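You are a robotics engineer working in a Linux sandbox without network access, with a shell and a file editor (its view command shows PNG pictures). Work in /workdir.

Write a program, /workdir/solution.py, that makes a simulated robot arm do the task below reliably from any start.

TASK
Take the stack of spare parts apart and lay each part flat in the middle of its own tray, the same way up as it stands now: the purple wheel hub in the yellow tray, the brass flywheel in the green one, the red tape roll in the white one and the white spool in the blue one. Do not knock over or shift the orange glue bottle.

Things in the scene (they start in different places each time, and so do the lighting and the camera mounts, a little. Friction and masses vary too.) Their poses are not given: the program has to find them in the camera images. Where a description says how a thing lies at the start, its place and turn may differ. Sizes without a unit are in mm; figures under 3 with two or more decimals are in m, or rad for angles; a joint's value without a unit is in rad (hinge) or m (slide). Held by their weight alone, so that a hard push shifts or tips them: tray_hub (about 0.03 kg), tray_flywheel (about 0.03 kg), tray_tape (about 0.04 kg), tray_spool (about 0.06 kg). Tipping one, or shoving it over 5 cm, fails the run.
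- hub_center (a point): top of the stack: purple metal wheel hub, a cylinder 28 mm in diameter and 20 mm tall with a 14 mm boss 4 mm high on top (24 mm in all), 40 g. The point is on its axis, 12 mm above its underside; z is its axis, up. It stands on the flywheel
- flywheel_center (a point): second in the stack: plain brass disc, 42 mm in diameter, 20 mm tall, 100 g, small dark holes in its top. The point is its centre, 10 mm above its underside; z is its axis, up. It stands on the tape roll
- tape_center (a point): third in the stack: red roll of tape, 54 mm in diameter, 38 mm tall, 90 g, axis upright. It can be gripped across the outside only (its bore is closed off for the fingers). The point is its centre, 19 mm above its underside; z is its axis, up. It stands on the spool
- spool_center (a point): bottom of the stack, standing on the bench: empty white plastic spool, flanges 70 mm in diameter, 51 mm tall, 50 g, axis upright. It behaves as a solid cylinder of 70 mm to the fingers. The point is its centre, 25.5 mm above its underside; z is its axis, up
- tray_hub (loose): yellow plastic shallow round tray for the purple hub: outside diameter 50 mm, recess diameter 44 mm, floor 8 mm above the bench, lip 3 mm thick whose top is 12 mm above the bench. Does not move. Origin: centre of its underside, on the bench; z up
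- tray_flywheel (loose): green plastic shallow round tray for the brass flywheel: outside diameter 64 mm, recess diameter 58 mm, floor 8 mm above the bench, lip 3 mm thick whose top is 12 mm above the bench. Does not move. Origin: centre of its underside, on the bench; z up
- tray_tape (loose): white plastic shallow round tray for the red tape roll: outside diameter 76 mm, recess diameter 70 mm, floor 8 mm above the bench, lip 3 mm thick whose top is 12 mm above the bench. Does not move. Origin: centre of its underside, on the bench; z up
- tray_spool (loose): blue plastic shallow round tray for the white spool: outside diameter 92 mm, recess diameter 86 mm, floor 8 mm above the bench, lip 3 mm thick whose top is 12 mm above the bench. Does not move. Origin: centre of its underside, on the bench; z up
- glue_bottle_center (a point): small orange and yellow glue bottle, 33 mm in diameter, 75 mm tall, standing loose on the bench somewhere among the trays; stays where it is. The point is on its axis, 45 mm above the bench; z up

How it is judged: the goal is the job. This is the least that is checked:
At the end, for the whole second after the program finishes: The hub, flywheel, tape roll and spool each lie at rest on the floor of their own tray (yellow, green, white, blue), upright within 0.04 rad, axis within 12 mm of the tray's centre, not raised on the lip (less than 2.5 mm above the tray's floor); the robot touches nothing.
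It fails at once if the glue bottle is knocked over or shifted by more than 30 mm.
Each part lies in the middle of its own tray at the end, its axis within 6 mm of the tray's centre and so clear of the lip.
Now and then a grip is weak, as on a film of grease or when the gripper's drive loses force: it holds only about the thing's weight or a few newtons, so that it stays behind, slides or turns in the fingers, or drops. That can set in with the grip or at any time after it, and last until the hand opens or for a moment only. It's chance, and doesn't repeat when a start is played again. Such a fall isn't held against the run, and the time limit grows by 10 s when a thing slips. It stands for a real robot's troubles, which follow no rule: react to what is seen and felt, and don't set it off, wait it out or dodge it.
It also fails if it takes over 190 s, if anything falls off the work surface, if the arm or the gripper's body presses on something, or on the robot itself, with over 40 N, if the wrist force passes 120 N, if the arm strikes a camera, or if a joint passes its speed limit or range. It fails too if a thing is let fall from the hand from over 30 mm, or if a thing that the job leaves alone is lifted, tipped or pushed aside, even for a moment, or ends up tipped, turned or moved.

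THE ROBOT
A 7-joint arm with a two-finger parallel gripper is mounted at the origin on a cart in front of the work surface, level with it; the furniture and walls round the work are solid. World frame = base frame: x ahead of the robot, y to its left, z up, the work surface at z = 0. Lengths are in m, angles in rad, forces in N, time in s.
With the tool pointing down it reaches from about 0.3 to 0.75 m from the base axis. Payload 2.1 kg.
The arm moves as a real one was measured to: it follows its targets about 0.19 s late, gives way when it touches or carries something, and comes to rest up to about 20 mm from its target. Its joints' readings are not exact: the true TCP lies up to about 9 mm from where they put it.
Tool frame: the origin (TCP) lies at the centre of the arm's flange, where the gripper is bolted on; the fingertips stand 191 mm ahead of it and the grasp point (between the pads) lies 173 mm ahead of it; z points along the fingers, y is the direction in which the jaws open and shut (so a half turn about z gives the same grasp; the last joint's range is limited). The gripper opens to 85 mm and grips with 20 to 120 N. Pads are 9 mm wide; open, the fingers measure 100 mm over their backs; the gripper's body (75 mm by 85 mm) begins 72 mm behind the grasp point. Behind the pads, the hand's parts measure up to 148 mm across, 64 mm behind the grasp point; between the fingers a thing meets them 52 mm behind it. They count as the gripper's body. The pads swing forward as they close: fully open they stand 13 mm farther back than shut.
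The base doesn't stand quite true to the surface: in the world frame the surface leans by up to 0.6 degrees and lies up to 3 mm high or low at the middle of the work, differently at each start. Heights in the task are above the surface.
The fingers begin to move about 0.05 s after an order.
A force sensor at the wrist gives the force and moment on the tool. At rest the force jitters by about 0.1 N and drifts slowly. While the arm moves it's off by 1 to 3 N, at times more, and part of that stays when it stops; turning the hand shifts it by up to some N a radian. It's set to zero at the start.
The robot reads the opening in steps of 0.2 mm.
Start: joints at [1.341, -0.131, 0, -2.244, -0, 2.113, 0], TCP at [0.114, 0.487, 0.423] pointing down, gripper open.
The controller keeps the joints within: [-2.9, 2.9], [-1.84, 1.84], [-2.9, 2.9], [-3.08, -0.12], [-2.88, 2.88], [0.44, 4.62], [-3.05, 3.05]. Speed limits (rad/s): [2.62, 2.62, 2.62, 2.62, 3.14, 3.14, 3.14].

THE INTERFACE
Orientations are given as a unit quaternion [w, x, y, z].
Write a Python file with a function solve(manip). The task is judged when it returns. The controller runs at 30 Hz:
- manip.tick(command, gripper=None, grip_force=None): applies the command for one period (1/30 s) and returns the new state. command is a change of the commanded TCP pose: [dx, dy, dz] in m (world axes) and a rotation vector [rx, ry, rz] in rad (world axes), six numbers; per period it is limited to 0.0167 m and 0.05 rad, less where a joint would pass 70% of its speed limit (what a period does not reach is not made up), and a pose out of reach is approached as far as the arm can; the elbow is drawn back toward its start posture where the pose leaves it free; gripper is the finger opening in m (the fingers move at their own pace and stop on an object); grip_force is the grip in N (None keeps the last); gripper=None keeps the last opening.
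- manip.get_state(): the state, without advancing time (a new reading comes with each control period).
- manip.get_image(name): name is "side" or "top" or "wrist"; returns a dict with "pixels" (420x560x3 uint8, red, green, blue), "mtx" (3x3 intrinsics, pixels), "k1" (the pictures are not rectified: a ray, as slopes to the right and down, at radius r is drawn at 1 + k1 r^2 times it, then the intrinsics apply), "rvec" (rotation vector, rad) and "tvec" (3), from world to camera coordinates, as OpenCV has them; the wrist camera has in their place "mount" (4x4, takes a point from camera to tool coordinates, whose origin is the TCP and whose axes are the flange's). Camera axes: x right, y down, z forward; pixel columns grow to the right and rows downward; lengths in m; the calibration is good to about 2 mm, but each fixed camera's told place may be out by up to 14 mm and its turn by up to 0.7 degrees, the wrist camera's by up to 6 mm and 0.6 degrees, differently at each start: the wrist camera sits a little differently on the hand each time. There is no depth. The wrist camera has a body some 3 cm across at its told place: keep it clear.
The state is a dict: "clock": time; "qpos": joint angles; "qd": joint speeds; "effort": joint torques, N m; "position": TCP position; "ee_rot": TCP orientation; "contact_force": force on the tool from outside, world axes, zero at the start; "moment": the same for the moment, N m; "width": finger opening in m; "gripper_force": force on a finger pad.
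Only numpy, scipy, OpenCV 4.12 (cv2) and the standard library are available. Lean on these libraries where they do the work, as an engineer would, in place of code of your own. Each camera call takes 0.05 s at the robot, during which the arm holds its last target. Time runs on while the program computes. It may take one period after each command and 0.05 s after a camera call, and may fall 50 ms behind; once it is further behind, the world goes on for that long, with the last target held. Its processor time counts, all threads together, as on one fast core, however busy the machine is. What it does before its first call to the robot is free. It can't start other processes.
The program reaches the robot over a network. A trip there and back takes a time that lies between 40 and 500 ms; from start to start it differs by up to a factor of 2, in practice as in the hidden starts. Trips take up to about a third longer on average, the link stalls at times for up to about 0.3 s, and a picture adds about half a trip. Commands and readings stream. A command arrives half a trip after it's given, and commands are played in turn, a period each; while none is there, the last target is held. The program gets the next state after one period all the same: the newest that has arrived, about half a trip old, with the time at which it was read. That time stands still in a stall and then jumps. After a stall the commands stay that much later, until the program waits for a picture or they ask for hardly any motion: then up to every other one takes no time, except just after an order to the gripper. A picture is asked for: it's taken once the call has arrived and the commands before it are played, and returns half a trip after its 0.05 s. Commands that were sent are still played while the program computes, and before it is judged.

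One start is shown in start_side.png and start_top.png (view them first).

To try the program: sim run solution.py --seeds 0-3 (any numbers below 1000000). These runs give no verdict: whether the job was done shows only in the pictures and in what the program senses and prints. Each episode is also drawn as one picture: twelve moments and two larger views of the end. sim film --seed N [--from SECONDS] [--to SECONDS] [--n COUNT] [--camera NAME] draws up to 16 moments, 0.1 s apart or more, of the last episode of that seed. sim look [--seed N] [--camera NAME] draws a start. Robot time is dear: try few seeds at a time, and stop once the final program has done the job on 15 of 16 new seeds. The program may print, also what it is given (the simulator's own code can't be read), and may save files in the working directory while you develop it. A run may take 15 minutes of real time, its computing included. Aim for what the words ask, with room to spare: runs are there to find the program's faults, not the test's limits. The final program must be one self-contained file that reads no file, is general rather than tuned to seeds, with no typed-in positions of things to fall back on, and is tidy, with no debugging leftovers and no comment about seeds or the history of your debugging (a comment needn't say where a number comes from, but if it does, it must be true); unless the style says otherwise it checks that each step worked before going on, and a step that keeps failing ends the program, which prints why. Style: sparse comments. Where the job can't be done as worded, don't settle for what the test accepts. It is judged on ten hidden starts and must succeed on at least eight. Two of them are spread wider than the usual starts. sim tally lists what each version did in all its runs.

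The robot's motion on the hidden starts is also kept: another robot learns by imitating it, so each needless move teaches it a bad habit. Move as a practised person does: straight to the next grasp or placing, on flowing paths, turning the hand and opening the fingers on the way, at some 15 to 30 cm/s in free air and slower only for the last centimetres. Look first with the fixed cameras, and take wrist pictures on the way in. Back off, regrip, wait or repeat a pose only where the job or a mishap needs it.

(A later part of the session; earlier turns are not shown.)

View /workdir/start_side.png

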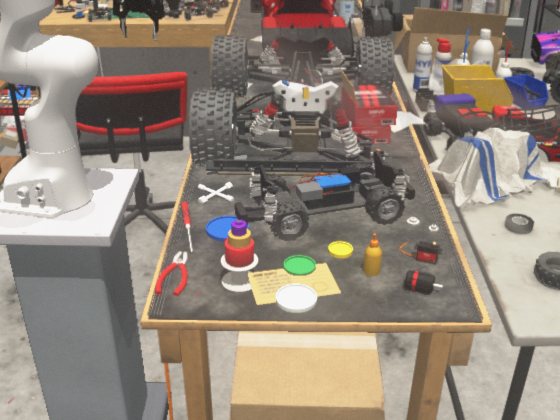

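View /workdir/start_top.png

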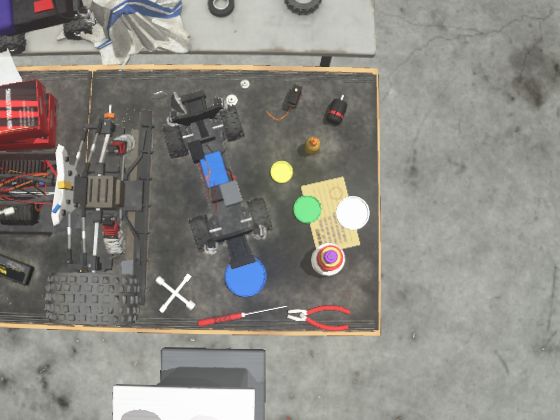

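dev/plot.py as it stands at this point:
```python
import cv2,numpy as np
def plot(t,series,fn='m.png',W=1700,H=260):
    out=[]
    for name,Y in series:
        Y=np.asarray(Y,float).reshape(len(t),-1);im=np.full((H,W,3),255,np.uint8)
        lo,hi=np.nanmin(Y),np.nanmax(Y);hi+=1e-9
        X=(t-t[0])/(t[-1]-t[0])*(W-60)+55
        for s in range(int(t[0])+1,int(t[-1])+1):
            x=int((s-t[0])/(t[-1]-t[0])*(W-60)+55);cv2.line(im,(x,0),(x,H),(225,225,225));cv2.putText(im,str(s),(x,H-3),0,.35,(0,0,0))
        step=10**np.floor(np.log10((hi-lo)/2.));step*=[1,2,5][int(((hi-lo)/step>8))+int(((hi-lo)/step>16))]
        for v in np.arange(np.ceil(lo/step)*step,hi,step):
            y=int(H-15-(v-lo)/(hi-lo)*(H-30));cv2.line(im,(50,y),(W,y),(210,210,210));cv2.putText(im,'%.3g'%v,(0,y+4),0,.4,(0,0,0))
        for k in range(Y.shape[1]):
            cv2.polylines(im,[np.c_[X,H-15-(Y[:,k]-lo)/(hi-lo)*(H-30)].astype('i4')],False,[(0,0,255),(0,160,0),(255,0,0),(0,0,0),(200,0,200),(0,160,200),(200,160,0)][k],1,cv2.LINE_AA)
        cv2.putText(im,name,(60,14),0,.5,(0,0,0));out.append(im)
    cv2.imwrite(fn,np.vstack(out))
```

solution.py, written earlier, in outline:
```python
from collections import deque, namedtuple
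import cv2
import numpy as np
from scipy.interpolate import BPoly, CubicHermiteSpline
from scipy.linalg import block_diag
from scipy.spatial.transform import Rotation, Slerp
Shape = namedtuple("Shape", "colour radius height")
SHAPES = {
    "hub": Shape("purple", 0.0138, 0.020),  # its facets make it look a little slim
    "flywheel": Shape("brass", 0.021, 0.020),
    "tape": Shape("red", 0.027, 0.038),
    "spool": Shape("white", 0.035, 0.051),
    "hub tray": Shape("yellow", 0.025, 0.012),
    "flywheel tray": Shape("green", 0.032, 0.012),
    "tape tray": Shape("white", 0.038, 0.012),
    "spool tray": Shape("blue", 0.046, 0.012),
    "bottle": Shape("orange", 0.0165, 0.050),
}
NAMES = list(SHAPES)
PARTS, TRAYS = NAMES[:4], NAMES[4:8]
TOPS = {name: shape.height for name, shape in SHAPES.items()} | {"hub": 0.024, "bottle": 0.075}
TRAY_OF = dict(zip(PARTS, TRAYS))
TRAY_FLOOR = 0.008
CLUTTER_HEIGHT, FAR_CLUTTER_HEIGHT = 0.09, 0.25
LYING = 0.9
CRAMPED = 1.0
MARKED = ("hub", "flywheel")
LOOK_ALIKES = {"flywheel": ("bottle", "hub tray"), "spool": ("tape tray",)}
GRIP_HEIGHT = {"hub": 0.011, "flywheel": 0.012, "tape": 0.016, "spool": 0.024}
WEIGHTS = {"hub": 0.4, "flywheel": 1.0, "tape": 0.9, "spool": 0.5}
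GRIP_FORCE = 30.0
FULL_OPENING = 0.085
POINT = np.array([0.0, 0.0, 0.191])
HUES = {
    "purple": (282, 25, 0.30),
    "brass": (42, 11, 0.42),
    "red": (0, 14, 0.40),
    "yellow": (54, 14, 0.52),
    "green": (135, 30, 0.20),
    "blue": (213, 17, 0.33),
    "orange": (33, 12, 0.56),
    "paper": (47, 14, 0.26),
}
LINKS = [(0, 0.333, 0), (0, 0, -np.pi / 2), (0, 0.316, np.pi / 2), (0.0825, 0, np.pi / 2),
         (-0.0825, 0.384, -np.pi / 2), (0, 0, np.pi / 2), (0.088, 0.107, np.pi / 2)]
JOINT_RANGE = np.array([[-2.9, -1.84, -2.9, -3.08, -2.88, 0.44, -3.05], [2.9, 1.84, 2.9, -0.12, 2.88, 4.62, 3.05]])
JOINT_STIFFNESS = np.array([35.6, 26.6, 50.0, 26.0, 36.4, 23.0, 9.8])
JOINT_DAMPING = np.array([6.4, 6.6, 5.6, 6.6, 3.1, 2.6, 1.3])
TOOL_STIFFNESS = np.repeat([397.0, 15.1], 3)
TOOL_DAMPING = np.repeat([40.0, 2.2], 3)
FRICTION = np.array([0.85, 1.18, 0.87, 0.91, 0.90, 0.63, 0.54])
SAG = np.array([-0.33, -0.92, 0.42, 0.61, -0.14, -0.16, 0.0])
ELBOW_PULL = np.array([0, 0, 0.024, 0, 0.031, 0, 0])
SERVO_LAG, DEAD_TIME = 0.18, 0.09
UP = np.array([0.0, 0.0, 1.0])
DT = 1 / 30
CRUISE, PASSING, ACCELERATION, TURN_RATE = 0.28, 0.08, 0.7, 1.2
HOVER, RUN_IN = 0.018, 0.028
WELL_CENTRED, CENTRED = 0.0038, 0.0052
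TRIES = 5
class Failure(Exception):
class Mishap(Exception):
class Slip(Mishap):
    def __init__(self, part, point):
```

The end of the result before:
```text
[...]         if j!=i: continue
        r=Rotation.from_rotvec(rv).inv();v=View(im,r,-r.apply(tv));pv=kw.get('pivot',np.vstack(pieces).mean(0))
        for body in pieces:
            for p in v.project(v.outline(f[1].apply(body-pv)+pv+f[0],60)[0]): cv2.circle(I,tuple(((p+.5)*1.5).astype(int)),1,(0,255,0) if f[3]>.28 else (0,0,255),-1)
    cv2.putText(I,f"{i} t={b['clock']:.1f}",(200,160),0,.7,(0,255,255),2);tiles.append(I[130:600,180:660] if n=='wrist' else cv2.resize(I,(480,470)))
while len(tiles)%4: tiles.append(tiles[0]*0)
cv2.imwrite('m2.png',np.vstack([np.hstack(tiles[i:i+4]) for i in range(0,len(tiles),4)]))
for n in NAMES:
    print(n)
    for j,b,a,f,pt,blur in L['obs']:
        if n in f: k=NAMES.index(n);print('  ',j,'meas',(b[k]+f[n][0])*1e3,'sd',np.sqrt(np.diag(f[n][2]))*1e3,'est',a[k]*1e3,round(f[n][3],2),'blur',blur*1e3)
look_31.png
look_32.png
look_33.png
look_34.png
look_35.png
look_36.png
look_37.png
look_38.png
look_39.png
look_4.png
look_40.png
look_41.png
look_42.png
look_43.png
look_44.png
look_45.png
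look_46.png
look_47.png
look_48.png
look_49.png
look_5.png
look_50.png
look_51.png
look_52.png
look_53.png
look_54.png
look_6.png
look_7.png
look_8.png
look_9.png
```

```bash
cd /workdir && cat -n solution.py | sed -n 788,862p; echo ......; cat -n solution.py | sed -n 1096,1300p
```

```bash
cd /workdir && cat dev/rec.py dev/d1.py dev/d2.py dev/drop.py dev/replay.py dev/pics.py; ls -t pics | head; wc -l solution.py dev/v1.py; python3 dev/show.py 2111967 | head -3
```

```text
   788	        when = max(a["clock"], end - self.trip() / 2 - 0.05)
   789	        doubt = 0.015 + 0.5 * abs(self.waits[-1] - np.median(self.waits))
   790	        (rot, pos, _), (_, earlier, _) = kinematics(joints(when)), kinematics(joints(max(a["clock"], when - doubt)))
   791	        view = View(image, rot * self.mount[0], pos + rot.apply(self.mount[1]))
   792	        return Shot(view, rot, pos + rot.apply(POINT), pos - earlier)
   793	
   794	
   795	# The job
   796	
   797	Pose = namedtuple("Pose", "base axis support")
   798	
   799	
   800	def fit_pose(view, part, base, axis, reach, sigma, sigma_turn):
   801	    """Refine a guess at where a part is and how it leans."""
   802	    half = SHAPES[part].height / 2
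   803	    fit = view.fit(bodies(part, base, axis), SHAPES[part].colour, reach, sigma, sigma_turn, 0.3,
   804	                   pivot=base + half * axis)
   805	    turned = fit.turn.apply(axis)
   806	    return Pose(base + fit.shift + half * (axis - turned), turned, fit.support)
   807	
   808	
   809	def flipped(part, pose):
   810	    return pose._replace(base=pose.base + pose.axis * SHAPES[part].height, axis=-pose.axis)
   811	
   812	
   813	def end_on(view, pose):
   814	    return abs(unit(view.pos - pose.base) @ pose.axis) > 0.35
   815	
   816	
   817	def right_way_round(view, part, pose):
   818	    """The hub and the flywheel show a dark hole in the middle of their top: point the axis at that end."""
   819	    facing = pose if (view.pos - pose.base) @ pose.axis > 0 else flipped(part, pose)
   820	    mask = view.mask([ring(facing.base + facing.axis * TOPS[part], facing.axis, 0.004)]) > 0
   821	    if mask.sum() < 8:
   822	        return pose
   823	    hole = 1 - likeness(view.rgb[mask][None], SHAPES[part].colour).mean()
   824	    return facing if hole > 0.15 else flipped(part, facing)
   825	
   826	
   827	class Job:
   828	    def __init__(self, manip):
   829	        self.arm = Arm(manip)
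   830	        self.arm.calibrate()
   831	        self.scene = Scene(View.fixed(self.arm.picture("top")), View.fixed(self.arm.picture("side")))
   832	        self.grip = None  # underside centre and axis of the held part, from the steered point in tool axes
   833	        self.blocked = []  # points and yaws at which the hand met something
   834	        self.heading = None  # direction of the latest carry
   835	
   836	    def seated(self, part):
   837	        offset = self.scene[part] - self.scene[TRAY_OF[part]]
   838	        return flat(offset) < CENTRED and offset[2] < TRAY_FLOOR + 0.008 and lean(self.scene.axes[part]) < 0.1
   839	
   840	    def middle(self, part):
   841	        return self.scene[part] + self.scene.axes[part] * SHAPES[part].height / 2
   842	
   843	    def lying(self, part):
   844	        return lean(self.scene.axes[part]) > LYING
   845	
   846	    def grasp_point(self, part, rot):
   847	        axis = self.scene.axes[part]
   848	        if not self.lying(part):
   849	            return self.scene[part] + axis * grip_depth(part)
   850	        beyond = 0.003 + POINT[2] - tip_reach(2 * SHAPES[part].radius)
   851	        return self.middle(part) + axis * 0.002 + rot.apply(UP) * beyond
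   852	
   853	    def above(self, part):
   854	        half = extent(part, self.scene.axes[part]) + TOPS[part] - SHAPES[part].height
   855	        return self.middle(part) + UP * (half + HOVER)
   856	
   857	    def choose(self, part, point, rots, neighbours, penalty=0.0):
   858	        for place, yaw in self.blocked:
   859	            penalty = penalty + 8 * (flat(place - point) < 0.03) * np.exp(-(np.sin(yaw_of(rots) - yaw) / 0.45) ** 2)
   860	        return choose(point, rots, neighbours, hand_pieces(opening_for(part)), self.scene.obstacles(part), penalty)
   861	
   862	    def grasp_rotation(self, part, back, *yaw_before):
......
  1096	        raise Failure(f"the {part} can't be made out")
  1097	
  1098	    def record(self, part, pose, view):
  1099	        """Decide which end of a found part is its top, and enter it in the scene."""
  1100	        if part in MARKED:
  1101	            pose = right_way_round(view, part, pose) if end_on(view, pose) else pose
  1102	        elif lean(pose.axis) > LYING:
  1103	            known = self.scene.axes[part] if self.lying(part) else self.heading
  1104	            pose = pose if pose.axis @ known > 0 else flipped(part, pose)
  1105	            print(f"The {part}'s ends look alike; taking it to have toppled forward.")
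  1106	        if lean(pose.axis) > np.pi - LYING:
  1107	            raise Failure(f"the {part} has landed upside down")
  1108	        axis = UP if lean(pose.axis) < 0.07 else pose.axis
  1109	        self.scene.put(part, pose.base, [0.003, 0.003, 0.002], TRAY_OF[part], axis)
  1110	
  1111	    def clear_spot(self, part, rot):
  1112	        """A bare place nearby, and a turn of the lying part there, that give the hand room to lean."""
  1113	        scene, middle = self.scene, self.middle(part)
  1114	        obstacles, (low, high) = scene.obstacles(part), np.percentile(scene.first_mean, [0, 100], axis=0)
  1115	        spots = np.mgrid[low[0]:high[0]:0.02, low[1]:high[1]:0.02].reshape(2, -1).T
  1116	        room = (flat(spots[:, None] - obstacles[:, :2]) - obstacles[:, 3]).min(1) - SHAPES[part].radius
  1117	        order = np.argsort(0.1 * flat(spots - middle[:2]) - room.clip(max=0.035))
  1118	        leaning = swing(UP, unit(0.8 * UP + scene.axes[part])) * rot
  1119	        for xy in spots[order[room[order] > 0.008][:12]]:
  1120	            point = np.r_[xy, scene.bench() + SHAPES[part].radius]
  1121	            best, risk = self.choose(part, point, about_z(yaws_at(point) - yaw_of(rot)) * leaning, [yaw_of(rot)])
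  1122	            if risk < CRAMPED / 2:
  1123	                return point, pointing_down(yaw_of(best))
  1124	        raise Failure(f"there is no room to stand the {part} up")
  1125	
  1126	    def make_room(self, part):
  1127	        """Take a lying part from straight above and lay it down where it can be stood up."""
  1128	        arm = self.arm
  1129	        rot, _ = self.grasp_rotation(part, UP, yaw_of(arm.rot))
  1130	        middle, turned = self.clear_spot(part, rot)
  1131	        self.approach(part, rot)
  1132	        self.locate(part)
  1133	        self.pick(part)
  1134	        goal = middle - turned.apply(self.grip[0] + self.grip[1] * SHAPES[part].height / 2)
  1135	        self.travel(goal + UP * HOVER, turned, 0.01)
  1136	        self.descend(goal - UP * 0.002, turned, 3.5)
  1137	        arm.hold(10)
  1138	        self.scene.put(part, goal + turned.apply(self.grip[0]), [0.004, 0.004, 0.001], TRAY_OF[part],
  1139	                       turned.apply(self.grip[1]))
  1140	        arm.release(tips_low=False)
  1141	
  1142	    def fetch(self, part):
  1143	        """Bring the hand over a part. One that lies is taken with the hand leaning halfway toward its top."""
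  1144	        for _ in range(2):
  1145	            axis = self.scene.axes[part]
  1146	            rot, risk = self.grasp_rotation(part, unit(UP + axis) if self.lying(part) else axis, yaw_of(self.arm.rot))
  1147	            if not self.lying(part):
  1148	                return self.approach(part, rot if risk < np.inf else pointing_down(yaw_of(rot)))
  1149	            if risk <= CRAMPED:
  1150	                return self.approach(part, rot)
  1151	            self.make_room(part)
  1152	        raise Failure(f"there is no room to stand the {part} up")
  1153	
  1154	    def run(self):
  1155	        arm, scene = self.arm, self.scene
  1156	        self.come_in(PARTS[0])
  1157	        tries = dict.fromkeys(PARTS, 0)
  1158	        while waiting := [part for part in PARTS if not self.seated(part)]:
  1159	            part = arm.held or waiting[0]
  1160	            if tries[part] == TRIES:
  1161	                raise Failure(f"the {part} is still not in its tray after {TRIES} tries")
  1162	            tries[part] += 1
  1163	            try:
  1164	                if not arm.held:
  1165	                    if sum(tries.values()) > 1:
  1166	                        self.fetch(part)
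  1167	                    self.locate(part)
  1168	                    if self.seated(part):
  1169	                        continue
  1170	                    self.pick(part)
  1171	                self.heading = scene[TRAY_OF[part]] - scene[part]
  1172	                self.carry(part)
  1173	                self.place(part)
  1174	            except Mishap as mishap:
  1175	                print(f"At {arm.state['clock']:.1f} s {mishap}.")
  1176	                if not arm.held:
  1177	                    moved = isinstance(mishap, Slip) and flat(mishap.point - scene[part]) > 0.02
  1178	                    self.find(part, np.r_[mishap.point[:2], scene.bench()] if moved else scene[part])
  1179	        arm.nudge(arm.goal + UP * (self.rise_to_clear() + 0.03), arm.rot, limit=CRUISE)
  1180	        arm.hold(6)
  1181	
  1182	
  1183	def solve(manip):
  1184	    try:
  1185	        Job(manip).run()
  1186	        print("All four parts are in their trays.")
  1187	    except Failure as reason:
  1188	        print(f"Stopped: {reason}.")
```

```text

# ---- recorder
import pickle as _pk, time as _tm
_solve = solve
_LOG = dict(ticks=[], pics=[], fits=[], obs=[])
_of = View.fit
def _fit(self, pieces, colour, *a, **k):
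    f = _of(self, pieces, colour, *a, **k)
    _LOG['fits'].append((len(_LOG['pics'])-1, self.rvec, self.tvec, pieces, colour, a, k, tuple(f)))
    return f
View.fit = _fit
_oo = Scene.observe
def _obs(self, shot, names, *a, **k):
    before = self.mean.copy(); r = _oo(self, shot, names, *a, **k)
    _LOG['obs'].append((len(_LOG['pics'])-1, before, self.mean.copy(), {n: tuple(f) for n, f in r.items()}, shot.point, shot.blur)); _LOG['clutter']=self.clutter
    return r
Scene.observe = _obs
_os = Arm.step
def _step(self, goal, rot, *a, **k):
    _os(self, goal, rot, *a, **k)
    _LOG['ticks'].append((goal.copy(), self.trim.copy(), self.sent_rot.as_quat(), self.sent.copy(), self.opening, self.state))
Arm.step = _step
class _M:
    def __init__(s, m): s.m = m
    def tick(s, *a, **k): return s.m.tick(*a, **k)
    def get_state(s): return s.m.get_state()
    def get_image(s, n):
        a = s.m.get_state(); im = s.m.get_image(n)
        _LOG['pics'].append((n, im, a, s.m.get_state(), len(_LOG['ticks']))); return im
def solve(manip):
    try: _solve(_M(manip))
    finally:
        k = int(_LOG['pics'][1][1]['pixels'][::7,::7].sum()); print('log', k)
        _pk.dump(_LOG, open(f'/workdir/data/r_{k}.pkl', 'wb'))

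# ---- fault injection
_F = dict(n=0, done=set(), left=0, job=None, when=None, rng=None)
_oj = Job.run
def _run(self): _F['job'] = self; _F['rng'] = np.random.default_rng(int(self.scene.mean.sum()*1e6)); _oj(self)
Job.run = _run
def _tick(s, c, gripper=None, grip_force=None):
    job = _F['job']; held = job.arm.held
    if held and held not in _F['done'] and held in DROP_PARTS:
        if _F['n'] == 0: _F['when'] = _F['rng'].integers(*DROP_WHEN)
        _F['n'] += 1
        if _F['n'] > _F['when']:
            _F['done'].add(held); _F['left'] = DROP_TICKS; _F['w'] = 2*SHAPES[held].radius + .001; print('  [inject]', held, round(job.arm.state['clock'],2), job.arm.goal.round(3))
    else: _F['n'] = 0
    if _F['left'] > 0: _F['left'] -= 1; gripper = _F['w']
    return s.m.tick(c, gripper=gripper, grip_force=grip_force)
_M.tick = _tick
DROP_PARTS=["hub"]; DROP_WHEN=(10,42); DROP_TICKS=6

# ---- lay parts on their side
_done=set(); _oc=Job.carry
def _carry(self, part):
    if part in _done or part not in TIP: return _oc(self, part)
    _done.add(part); arm=self.arm; sc=self.scene; obs=sc.obstacles(part); best=None
    spots=np.mgrid[.45:.66:.02,-.36:-.18:.02].reshape(2,-1).T; room=(flat(spots[:,None]-obs[:,:2])-obs[:,3]).min(1)
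    for xy in spots[np.argsort(-room)[:15]]:
        p=np.r_[xy,sc.bench()+.05]; r,k=self.choose(part,p,pointing_down(yaws_at(p))*Rotation.from_rotvec([0,-1.15,0]),[yaw_of(arm.rot)])
        if best is None or k<best[0]: best=k,p,r
    k,p,r=best; print('  [tip]',part,p.round(3),round(float(k),2))
    self.travel(p,r,.02); arm.hold(12); arm.opening=.085; arm.held=None; arm.hold(15); self.heading=-r.apply(UP)
    arm.nudge(arm.goal+UP*.08,r,limit=.2)
    raise Slip(part,p)
Job.carry=_carry
TIP=["hub","tape"]

# ---- fault injection
_F = dict(n=0, done=set(), left=0, job=None, when=None, rng=None)
_oj = Job.run
def _run(self): _F['job'] = self; _F['rng'] = np.random.default_rng(int(self.scene.mean.sum()*1e6)); _oj(self)
Job.run = _run
def _tick(s, c, gripper=None, grip_force=None):
    job = _F['job']; held = job.arm.held
    if held and held not in _F['done'] and held in DROP_PARTS:
        if _F['n'] == 0: _F['when'] = _F['rng'].integers(*DROP_WHEN)
        _F['n'] += 1
        if _F['n'] > _F['when']:
            _F['done'].add(held); _F['left'] = DROP_TICKS; _F['w'] = 2*SHAPES[held].radius + .001; print('  [inject]', held, round(job.arm.state['clock'],2), job.arm.goal.round(3))
    else: _F['n'] = 0
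    if _F['left'] > 0: _F['left'] -= 1; gripper = _F['w']
    return s.m.tick(c, gripper=gripper, grip_force=grip_force)
_M.tick = _tick
import pickle,sys,numpy as np,glob,collections
sys.path.insert(0,'.')
from solution import *
np.set_printoptions(precision=2,suppress=True,linewidth=170)
R=collections.defaultdict(list)
for fn in glob.glob('data/r_*'):
    L=pickle.load(open(fn,'rb'))
    for j,rv,tv,pieces,col,ar,kw,f in L['fits']:
        n,im=L['pics'][j][:2]
        if n!='wrist' or len(ar)>3 and col!='black' and np.max(ar[2])>.01: continue
        r=Rotation.from_rotvec(rv).inv();v=View(im,r,-r.apply(tv));g=v.fit(pieces,col,*ar,**kw)
        if max(f[3],g[3])>.35: R[n,col,len(pieces)].append((f[3],g[3],f[0][2]*1e3,g[0][2]*1e3))
for k in sorted(R):
    a=np.array(R[k]);print(k,len(a),'support',a[:,:2].mean(0),'min',a[:,:2].min(0),'dz mean',a[:,2:].mean(0),'sd',a[:,2:].std(0))
import pickle,sys,numpy as np,cv2
T=[]
for a in sys.argv[1:]:
    key,r=a.split(':');L=pickle.load(open(f'data/r_{key}.pkl','rb'));lo,hi=map(int,r.split('-'))
    for i,p in list(enumerate(L['pics']))[lo:hi+1]:
        I=p[1]['pixels'][:,40:520,::-1].copy();cv2.putText(I,f"{key}:{i} t={p[3]['clock']:.1f}",(5,15),0,.5,(0,255,255));T.append(I)
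while len(T)%4:T.append(T[0]*0)
cv2.imwrite('m2.png',np.vstack([np.hstack(T[i:i+4]) for i in range(0,len(T),4)]))
film_39_15.png
film_39_14.png
film_37_12.png
film_37_11.png
film_35_9.png
film_34_13.png
film_34_12.png
film_34_11.png
film_31_9.png
film_30_11.png
  1188 solution.py
   983 dev/v1.py
  2171 total
wait 0.23329999999999984
hub
   3 meas [ 418.4 -376.9  104. ] sd [1.6 4.  7.1] est [ 417.  -370.1  110.5] 0.56 blur [ 0.  -5.9 -0.4]
```

View /workdir/pics/film_39_15.png

View /workdir/m2.png

View /workdir/m.png

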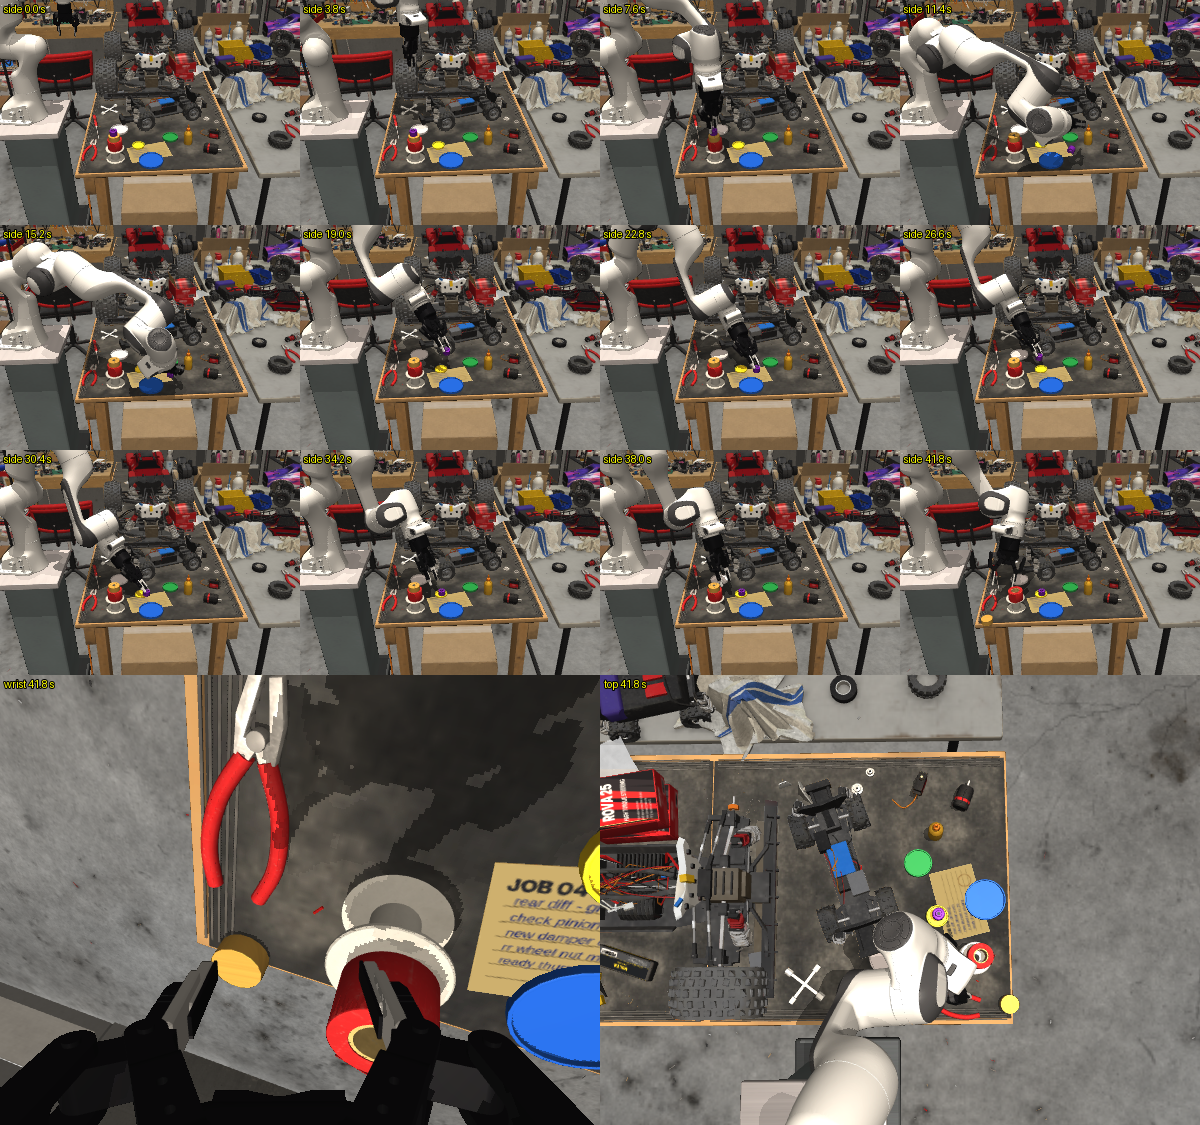

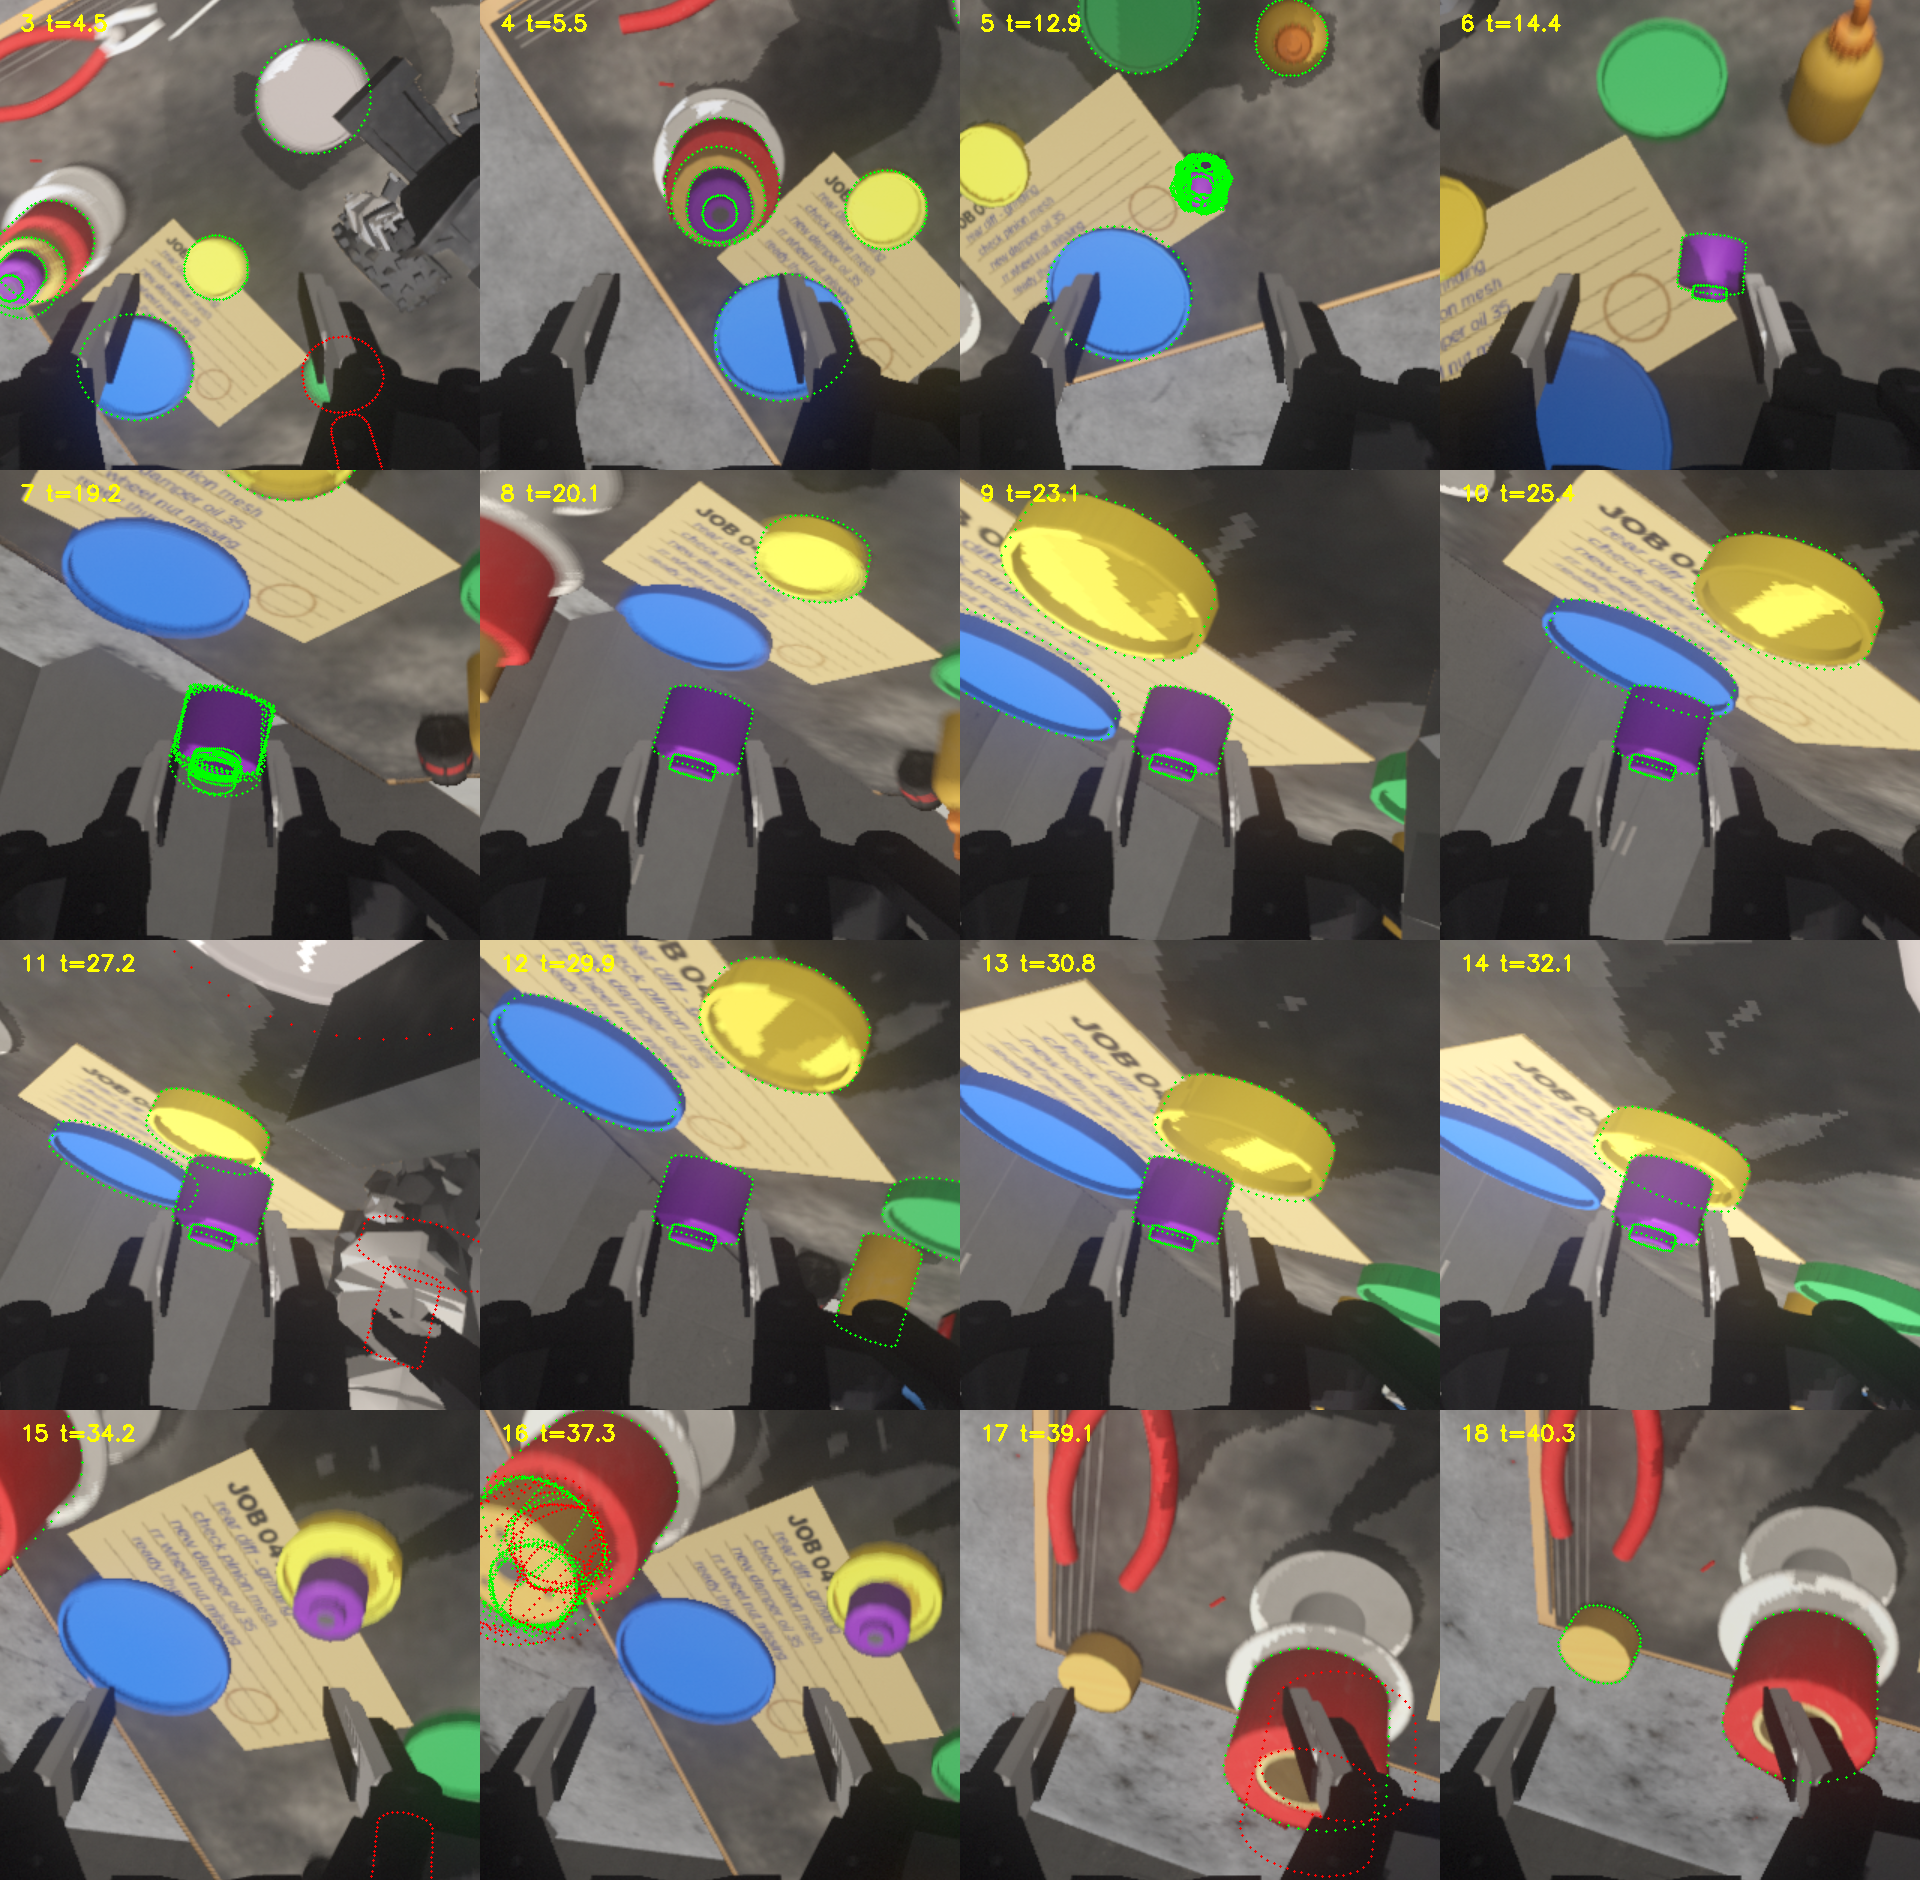

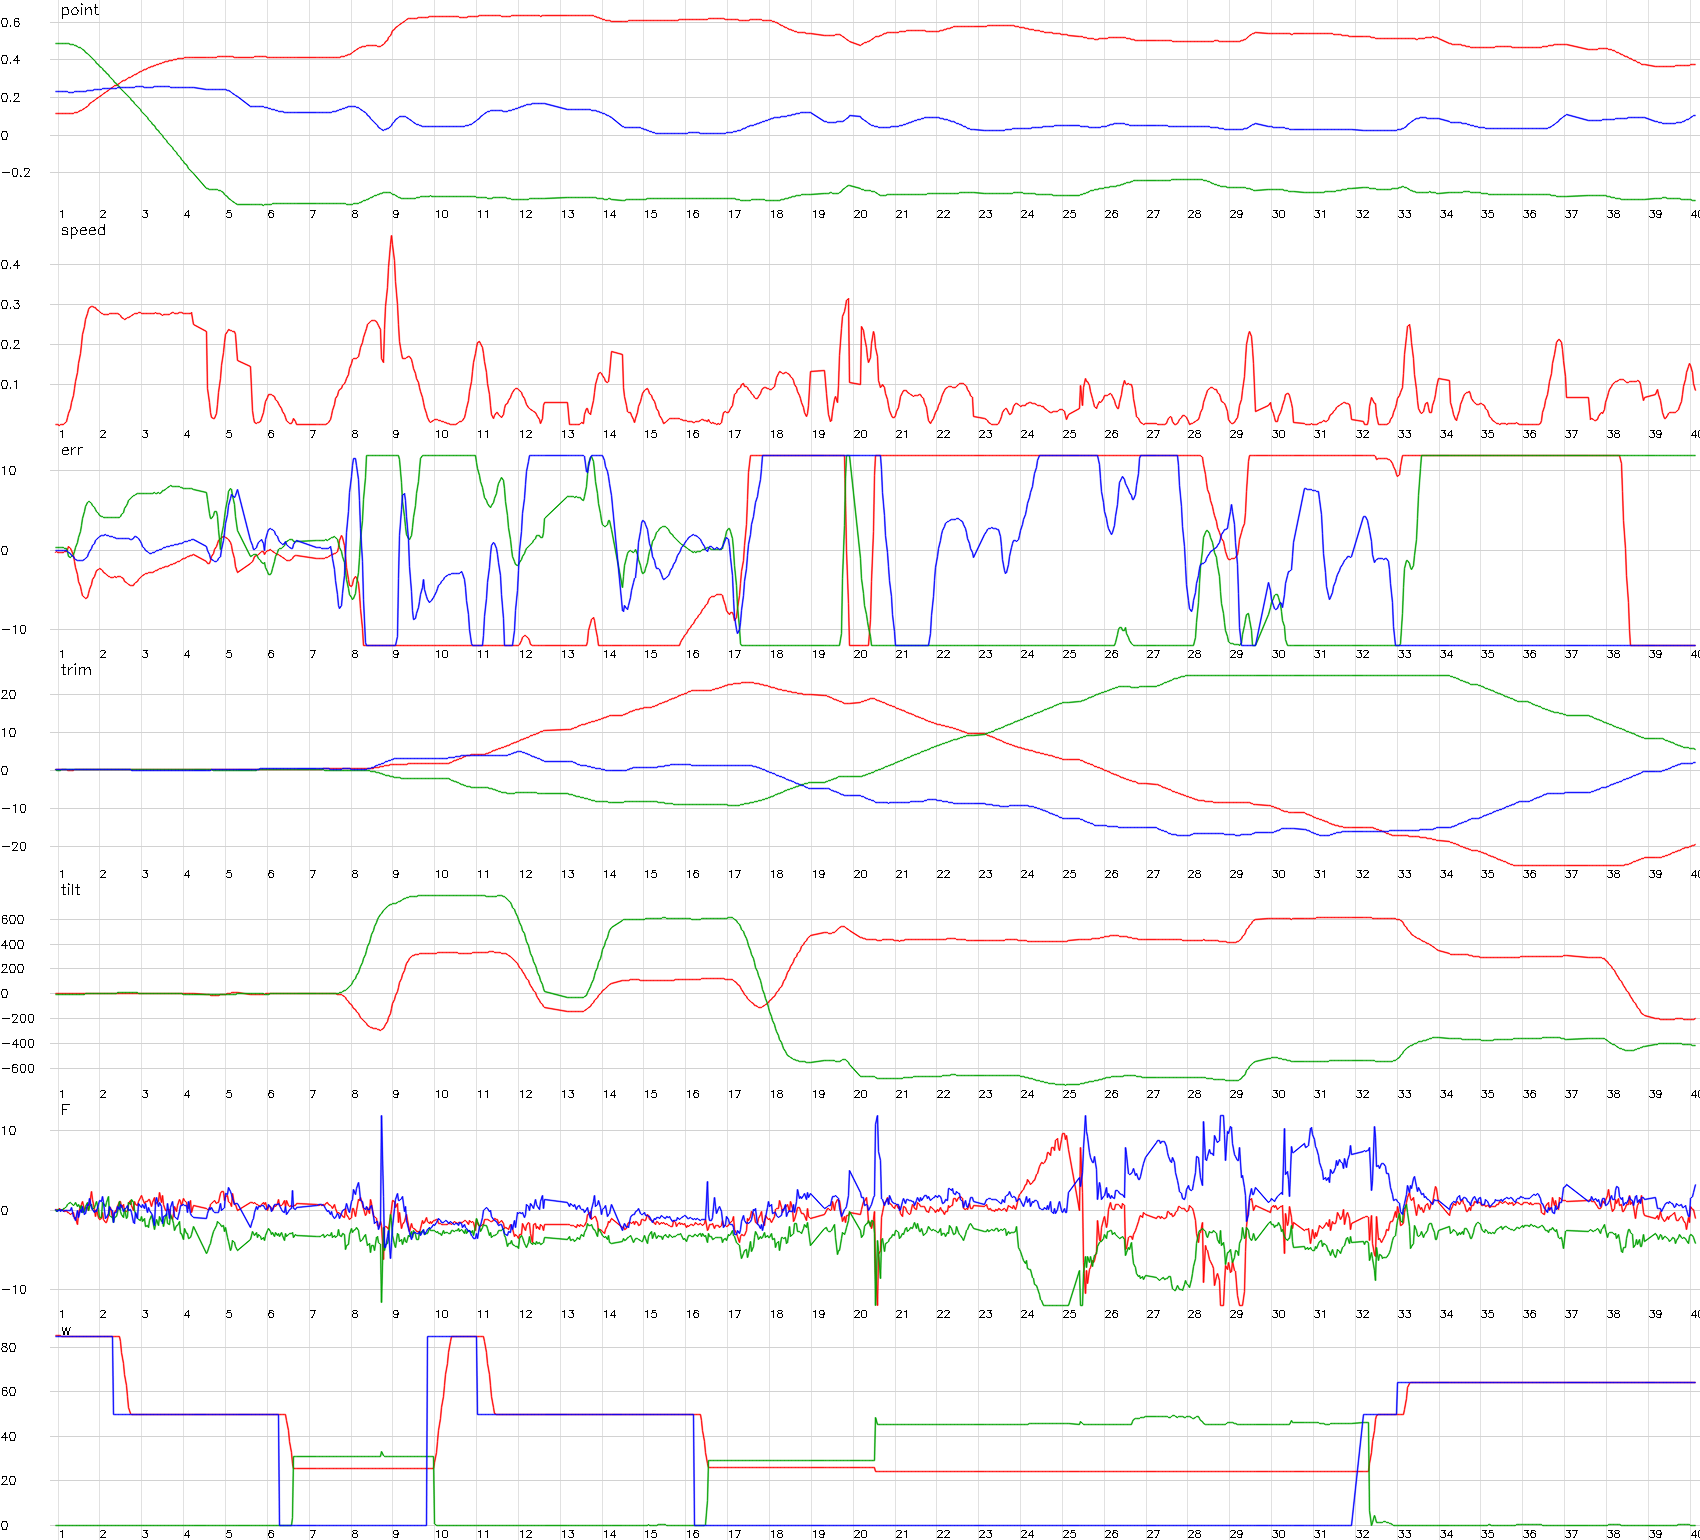

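```bash
cd /workdir && cat > dev/t_js.py <<'E'
import pickle,sys,numpy as np
sys.path.insert(0,'.')
from solution import *
from plot import plot
L=pickle.load(open(f'data/r_{sys.argv[1]}.pkl','rb'))
T=L['ticks'];S=[k[5] for k in T];t=np.array([s['clock'] for s in S])
Q=np.array([s['qpos'] for s in S]);QD=np.array([s['qd'] for s in S])
R=Rotation.from_quat([s['ee_rot'] for s in S],scalar_first=True);SR=Rotation.from_quat([k[2] for k in T]);SP=np.array([k[3] for k in T])
lim=np.array([2.62]*4+[3.14]*3)
q=Q[0].copy();q0=q.copy();M=[];V=[]
for i in range(len(T)):
    r,p,J=kinematics(q);e=np.r_[SP[i]-p,(SR[i]*r.inv()).as_rotvec()];Ji=np.linalg.pinv(J,1e-2)
    pull=-ELBOW_PULL*q;d=Ji@e+pull-Ji@J@pull;q=q+d;M.append(q);V.append(d/DT/lim)
n=10;E=(R[n:]*SR[:-n].inv()).as_rotvec();E=np.r_[np.zeros((n,3)),E]
plot(t,[('q135',Q[:,[0,2,4]]),('m135',np.array(M)[:,[0,2,4]]),('q246',Q[:,[1,3,5]]),('qd 567',(QD/lim)[:,4:]),('model qd 567',np.array(V)[:,4:].clip(-1.5,1.5)),('model qd 134',np.array(V)[:,[0,2,3]].clip(-1.5,1.5)),('roterr',E)],H=200)
E
python3 dev/t_js.py 2111967
```

View /workdir/m.png

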